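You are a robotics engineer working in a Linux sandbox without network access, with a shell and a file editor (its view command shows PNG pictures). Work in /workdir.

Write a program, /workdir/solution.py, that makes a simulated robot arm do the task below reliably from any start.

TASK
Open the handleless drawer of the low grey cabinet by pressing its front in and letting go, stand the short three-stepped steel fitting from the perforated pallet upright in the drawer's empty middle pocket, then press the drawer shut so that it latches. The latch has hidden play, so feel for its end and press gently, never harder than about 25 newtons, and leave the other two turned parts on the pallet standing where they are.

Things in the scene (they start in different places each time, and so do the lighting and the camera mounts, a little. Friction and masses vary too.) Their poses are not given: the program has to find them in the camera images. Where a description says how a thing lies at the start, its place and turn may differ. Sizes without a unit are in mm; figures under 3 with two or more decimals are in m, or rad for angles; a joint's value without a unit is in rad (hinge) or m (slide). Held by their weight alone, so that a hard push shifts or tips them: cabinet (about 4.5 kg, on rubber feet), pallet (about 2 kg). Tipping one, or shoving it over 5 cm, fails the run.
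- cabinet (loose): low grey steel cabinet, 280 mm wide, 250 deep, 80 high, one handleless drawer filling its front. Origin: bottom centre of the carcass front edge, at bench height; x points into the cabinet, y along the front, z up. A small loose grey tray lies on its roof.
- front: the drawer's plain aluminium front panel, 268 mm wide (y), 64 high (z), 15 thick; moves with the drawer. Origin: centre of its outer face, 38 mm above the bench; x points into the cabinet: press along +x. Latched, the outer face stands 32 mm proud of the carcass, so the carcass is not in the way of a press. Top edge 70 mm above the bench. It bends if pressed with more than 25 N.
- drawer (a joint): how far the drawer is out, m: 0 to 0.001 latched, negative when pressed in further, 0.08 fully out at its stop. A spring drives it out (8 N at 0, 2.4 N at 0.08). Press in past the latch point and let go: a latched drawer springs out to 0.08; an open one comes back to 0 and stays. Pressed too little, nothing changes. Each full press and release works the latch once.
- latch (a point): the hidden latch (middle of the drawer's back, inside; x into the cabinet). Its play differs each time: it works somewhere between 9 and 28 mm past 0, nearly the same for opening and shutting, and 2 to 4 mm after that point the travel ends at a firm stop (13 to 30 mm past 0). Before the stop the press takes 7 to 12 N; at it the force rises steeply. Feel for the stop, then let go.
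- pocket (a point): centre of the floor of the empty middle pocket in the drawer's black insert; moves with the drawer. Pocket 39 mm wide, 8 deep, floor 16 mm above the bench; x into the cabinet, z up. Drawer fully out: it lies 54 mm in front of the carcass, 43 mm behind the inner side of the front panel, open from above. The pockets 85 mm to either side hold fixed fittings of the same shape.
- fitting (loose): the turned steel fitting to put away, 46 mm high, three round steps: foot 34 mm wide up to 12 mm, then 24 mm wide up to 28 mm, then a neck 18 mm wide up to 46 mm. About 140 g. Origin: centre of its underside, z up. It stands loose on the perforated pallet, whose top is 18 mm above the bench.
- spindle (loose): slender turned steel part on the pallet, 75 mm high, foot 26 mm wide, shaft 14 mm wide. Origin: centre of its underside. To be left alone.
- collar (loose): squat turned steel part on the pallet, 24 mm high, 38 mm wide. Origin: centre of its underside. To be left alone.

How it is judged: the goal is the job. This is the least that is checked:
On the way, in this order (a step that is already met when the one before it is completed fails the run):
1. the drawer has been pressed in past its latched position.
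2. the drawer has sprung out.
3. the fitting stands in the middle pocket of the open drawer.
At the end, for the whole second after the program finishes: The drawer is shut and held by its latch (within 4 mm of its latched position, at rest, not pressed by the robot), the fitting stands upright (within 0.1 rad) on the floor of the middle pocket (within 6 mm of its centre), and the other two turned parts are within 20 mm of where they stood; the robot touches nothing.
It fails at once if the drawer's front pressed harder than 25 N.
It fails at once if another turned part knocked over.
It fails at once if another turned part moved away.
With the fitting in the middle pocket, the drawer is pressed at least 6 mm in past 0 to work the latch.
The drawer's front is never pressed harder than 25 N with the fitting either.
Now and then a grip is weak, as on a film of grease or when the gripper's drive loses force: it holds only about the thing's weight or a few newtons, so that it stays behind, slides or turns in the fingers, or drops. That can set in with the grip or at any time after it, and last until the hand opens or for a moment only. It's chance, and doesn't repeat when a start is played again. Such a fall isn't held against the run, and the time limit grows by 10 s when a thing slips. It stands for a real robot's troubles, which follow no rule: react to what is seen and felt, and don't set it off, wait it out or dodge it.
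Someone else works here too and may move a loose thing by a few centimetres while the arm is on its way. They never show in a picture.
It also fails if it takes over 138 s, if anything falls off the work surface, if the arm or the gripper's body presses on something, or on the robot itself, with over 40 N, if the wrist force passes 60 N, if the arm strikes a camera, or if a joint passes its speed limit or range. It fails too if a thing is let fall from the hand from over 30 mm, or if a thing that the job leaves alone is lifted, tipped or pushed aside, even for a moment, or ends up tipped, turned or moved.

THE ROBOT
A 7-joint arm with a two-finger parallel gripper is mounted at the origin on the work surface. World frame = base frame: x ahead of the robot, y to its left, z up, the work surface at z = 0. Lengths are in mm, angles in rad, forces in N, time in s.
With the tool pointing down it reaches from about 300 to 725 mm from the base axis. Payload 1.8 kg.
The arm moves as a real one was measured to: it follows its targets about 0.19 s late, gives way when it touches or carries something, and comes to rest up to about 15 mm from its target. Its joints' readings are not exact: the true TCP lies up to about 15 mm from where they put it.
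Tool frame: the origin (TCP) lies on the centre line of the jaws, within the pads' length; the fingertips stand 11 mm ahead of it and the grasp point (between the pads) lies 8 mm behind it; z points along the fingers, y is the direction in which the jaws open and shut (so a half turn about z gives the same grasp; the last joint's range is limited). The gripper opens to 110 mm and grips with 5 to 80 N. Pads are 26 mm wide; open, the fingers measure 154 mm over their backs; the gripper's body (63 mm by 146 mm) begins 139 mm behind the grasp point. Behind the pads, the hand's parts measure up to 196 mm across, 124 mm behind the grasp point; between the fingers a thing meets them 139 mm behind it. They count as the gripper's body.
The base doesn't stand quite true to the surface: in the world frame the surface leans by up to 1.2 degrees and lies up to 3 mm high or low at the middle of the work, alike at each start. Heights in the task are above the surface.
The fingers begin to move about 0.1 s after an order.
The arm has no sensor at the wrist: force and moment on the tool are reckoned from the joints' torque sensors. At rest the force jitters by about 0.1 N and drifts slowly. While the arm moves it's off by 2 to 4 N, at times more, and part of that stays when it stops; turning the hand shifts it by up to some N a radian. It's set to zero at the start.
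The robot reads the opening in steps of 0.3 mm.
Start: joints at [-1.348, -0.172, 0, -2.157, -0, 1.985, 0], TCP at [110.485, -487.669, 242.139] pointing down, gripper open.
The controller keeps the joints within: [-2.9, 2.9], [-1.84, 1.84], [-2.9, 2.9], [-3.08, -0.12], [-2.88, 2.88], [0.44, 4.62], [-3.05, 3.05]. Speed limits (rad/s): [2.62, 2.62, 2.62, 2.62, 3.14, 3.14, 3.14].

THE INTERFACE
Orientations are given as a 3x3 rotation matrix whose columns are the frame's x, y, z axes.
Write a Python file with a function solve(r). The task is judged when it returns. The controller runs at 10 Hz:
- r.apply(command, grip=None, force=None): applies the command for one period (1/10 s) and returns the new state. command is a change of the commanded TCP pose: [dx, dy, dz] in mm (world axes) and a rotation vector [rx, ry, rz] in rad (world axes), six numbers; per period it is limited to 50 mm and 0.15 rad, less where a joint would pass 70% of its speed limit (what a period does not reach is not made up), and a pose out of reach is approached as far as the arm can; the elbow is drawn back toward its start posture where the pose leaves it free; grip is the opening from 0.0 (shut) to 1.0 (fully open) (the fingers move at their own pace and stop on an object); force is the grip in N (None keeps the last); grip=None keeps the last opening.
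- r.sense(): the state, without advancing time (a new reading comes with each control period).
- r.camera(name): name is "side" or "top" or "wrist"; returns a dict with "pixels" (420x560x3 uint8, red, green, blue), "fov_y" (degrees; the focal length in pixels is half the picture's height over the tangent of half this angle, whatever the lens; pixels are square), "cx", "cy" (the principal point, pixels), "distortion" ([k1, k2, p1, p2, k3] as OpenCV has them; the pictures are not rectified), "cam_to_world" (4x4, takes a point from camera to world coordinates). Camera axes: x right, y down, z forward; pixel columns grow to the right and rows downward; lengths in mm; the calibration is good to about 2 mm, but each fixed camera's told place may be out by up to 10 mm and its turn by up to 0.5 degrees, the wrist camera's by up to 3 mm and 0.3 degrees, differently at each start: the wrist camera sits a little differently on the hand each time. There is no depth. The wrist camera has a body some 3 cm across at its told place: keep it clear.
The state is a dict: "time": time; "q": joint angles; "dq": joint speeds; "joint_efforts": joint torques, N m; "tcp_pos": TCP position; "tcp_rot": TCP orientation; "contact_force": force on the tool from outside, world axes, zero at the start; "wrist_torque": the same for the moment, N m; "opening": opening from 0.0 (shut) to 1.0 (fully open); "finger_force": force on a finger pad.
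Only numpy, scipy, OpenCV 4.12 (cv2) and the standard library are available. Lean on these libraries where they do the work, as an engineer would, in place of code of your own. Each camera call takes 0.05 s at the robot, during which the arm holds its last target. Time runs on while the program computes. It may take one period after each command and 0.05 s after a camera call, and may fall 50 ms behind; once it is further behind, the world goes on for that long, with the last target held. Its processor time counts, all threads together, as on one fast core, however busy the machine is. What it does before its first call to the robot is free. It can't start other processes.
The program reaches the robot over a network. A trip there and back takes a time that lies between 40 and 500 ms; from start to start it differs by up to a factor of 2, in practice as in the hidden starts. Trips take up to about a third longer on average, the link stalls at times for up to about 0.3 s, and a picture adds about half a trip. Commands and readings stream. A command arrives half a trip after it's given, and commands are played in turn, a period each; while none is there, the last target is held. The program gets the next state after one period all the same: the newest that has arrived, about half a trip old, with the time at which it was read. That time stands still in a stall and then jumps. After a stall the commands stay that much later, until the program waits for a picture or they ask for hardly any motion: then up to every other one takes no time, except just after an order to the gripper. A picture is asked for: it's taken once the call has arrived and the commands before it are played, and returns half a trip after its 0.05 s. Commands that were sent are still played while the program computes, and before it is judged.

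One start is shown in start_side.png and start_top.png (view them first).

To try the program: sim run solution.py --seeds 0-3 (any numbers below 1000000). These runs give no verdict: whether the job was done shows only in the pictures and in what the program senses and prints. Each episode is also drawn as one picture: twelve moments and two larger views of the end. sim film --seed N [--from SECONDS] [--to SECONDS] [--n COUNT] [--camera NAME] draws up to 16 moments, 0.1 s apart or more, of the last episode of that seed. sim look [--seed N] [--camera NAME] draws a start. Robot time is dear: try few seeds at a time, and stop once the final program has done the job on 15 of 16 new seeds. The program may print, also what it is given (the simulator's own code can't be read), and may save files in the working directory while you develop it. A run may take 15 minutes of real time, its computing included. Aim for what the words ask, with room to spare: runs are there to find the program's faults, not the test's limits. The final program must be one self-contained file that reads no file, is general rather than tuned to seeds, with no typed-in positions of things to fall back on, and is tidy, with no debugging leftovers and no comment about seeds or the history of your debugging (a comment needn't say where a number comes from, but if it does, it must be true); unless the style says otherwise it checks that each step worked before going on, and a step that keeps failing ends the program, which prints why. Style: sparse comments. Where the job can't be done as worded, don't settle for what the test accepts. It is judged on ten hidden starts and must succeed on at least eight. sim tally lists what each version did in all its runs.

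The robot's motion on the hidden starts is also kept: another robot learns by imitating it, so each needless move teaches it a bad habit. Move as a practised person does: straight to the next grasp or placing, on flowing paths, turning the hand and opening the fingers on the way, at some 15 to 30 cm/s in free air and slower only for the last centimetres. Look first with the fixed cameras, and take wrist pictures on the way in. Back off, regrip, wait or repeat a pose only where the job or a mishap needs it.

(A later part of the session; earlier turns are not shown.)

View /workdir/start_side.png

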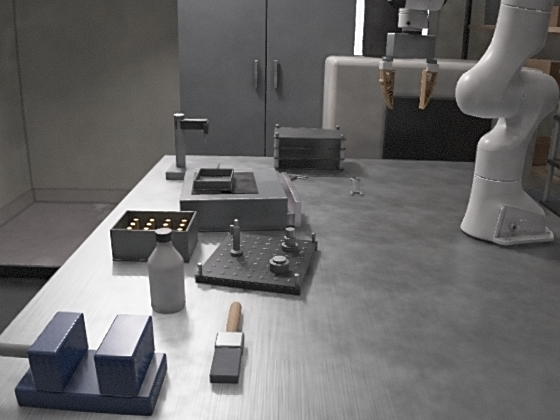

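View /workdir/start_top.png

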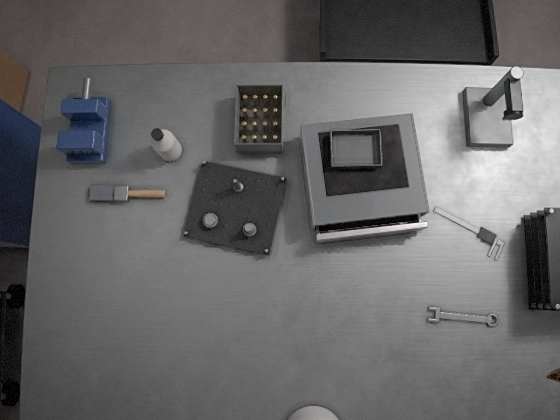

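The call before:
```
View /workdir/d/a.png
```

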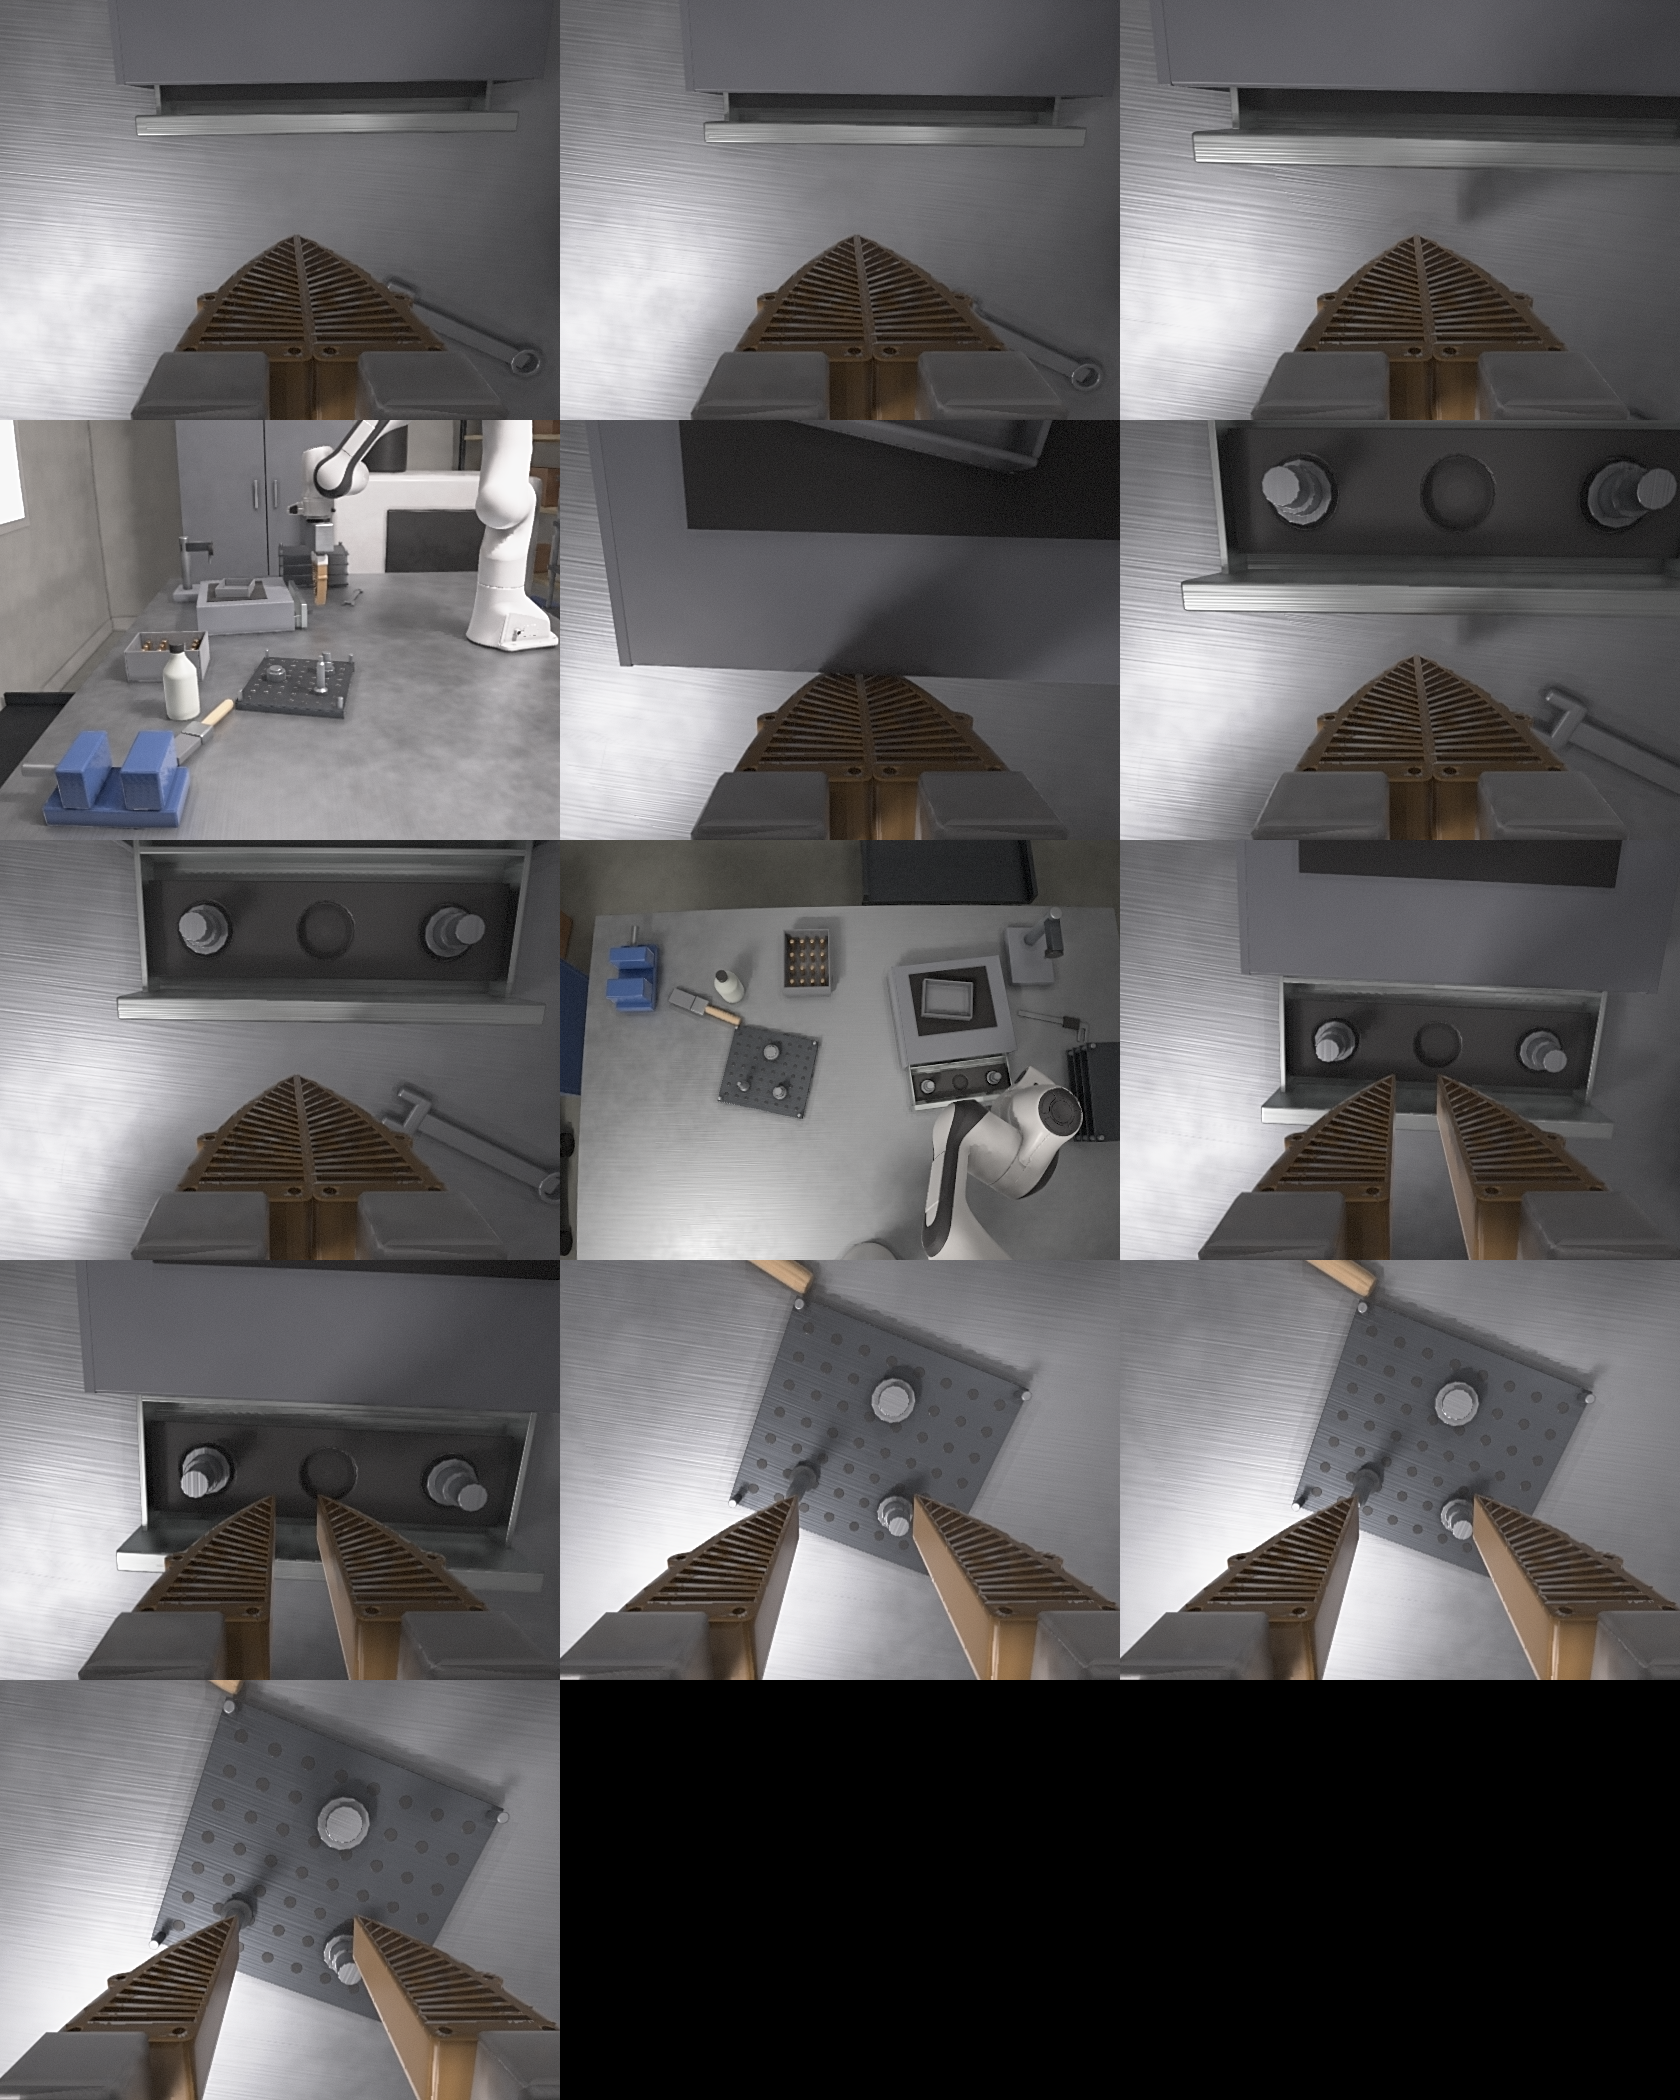

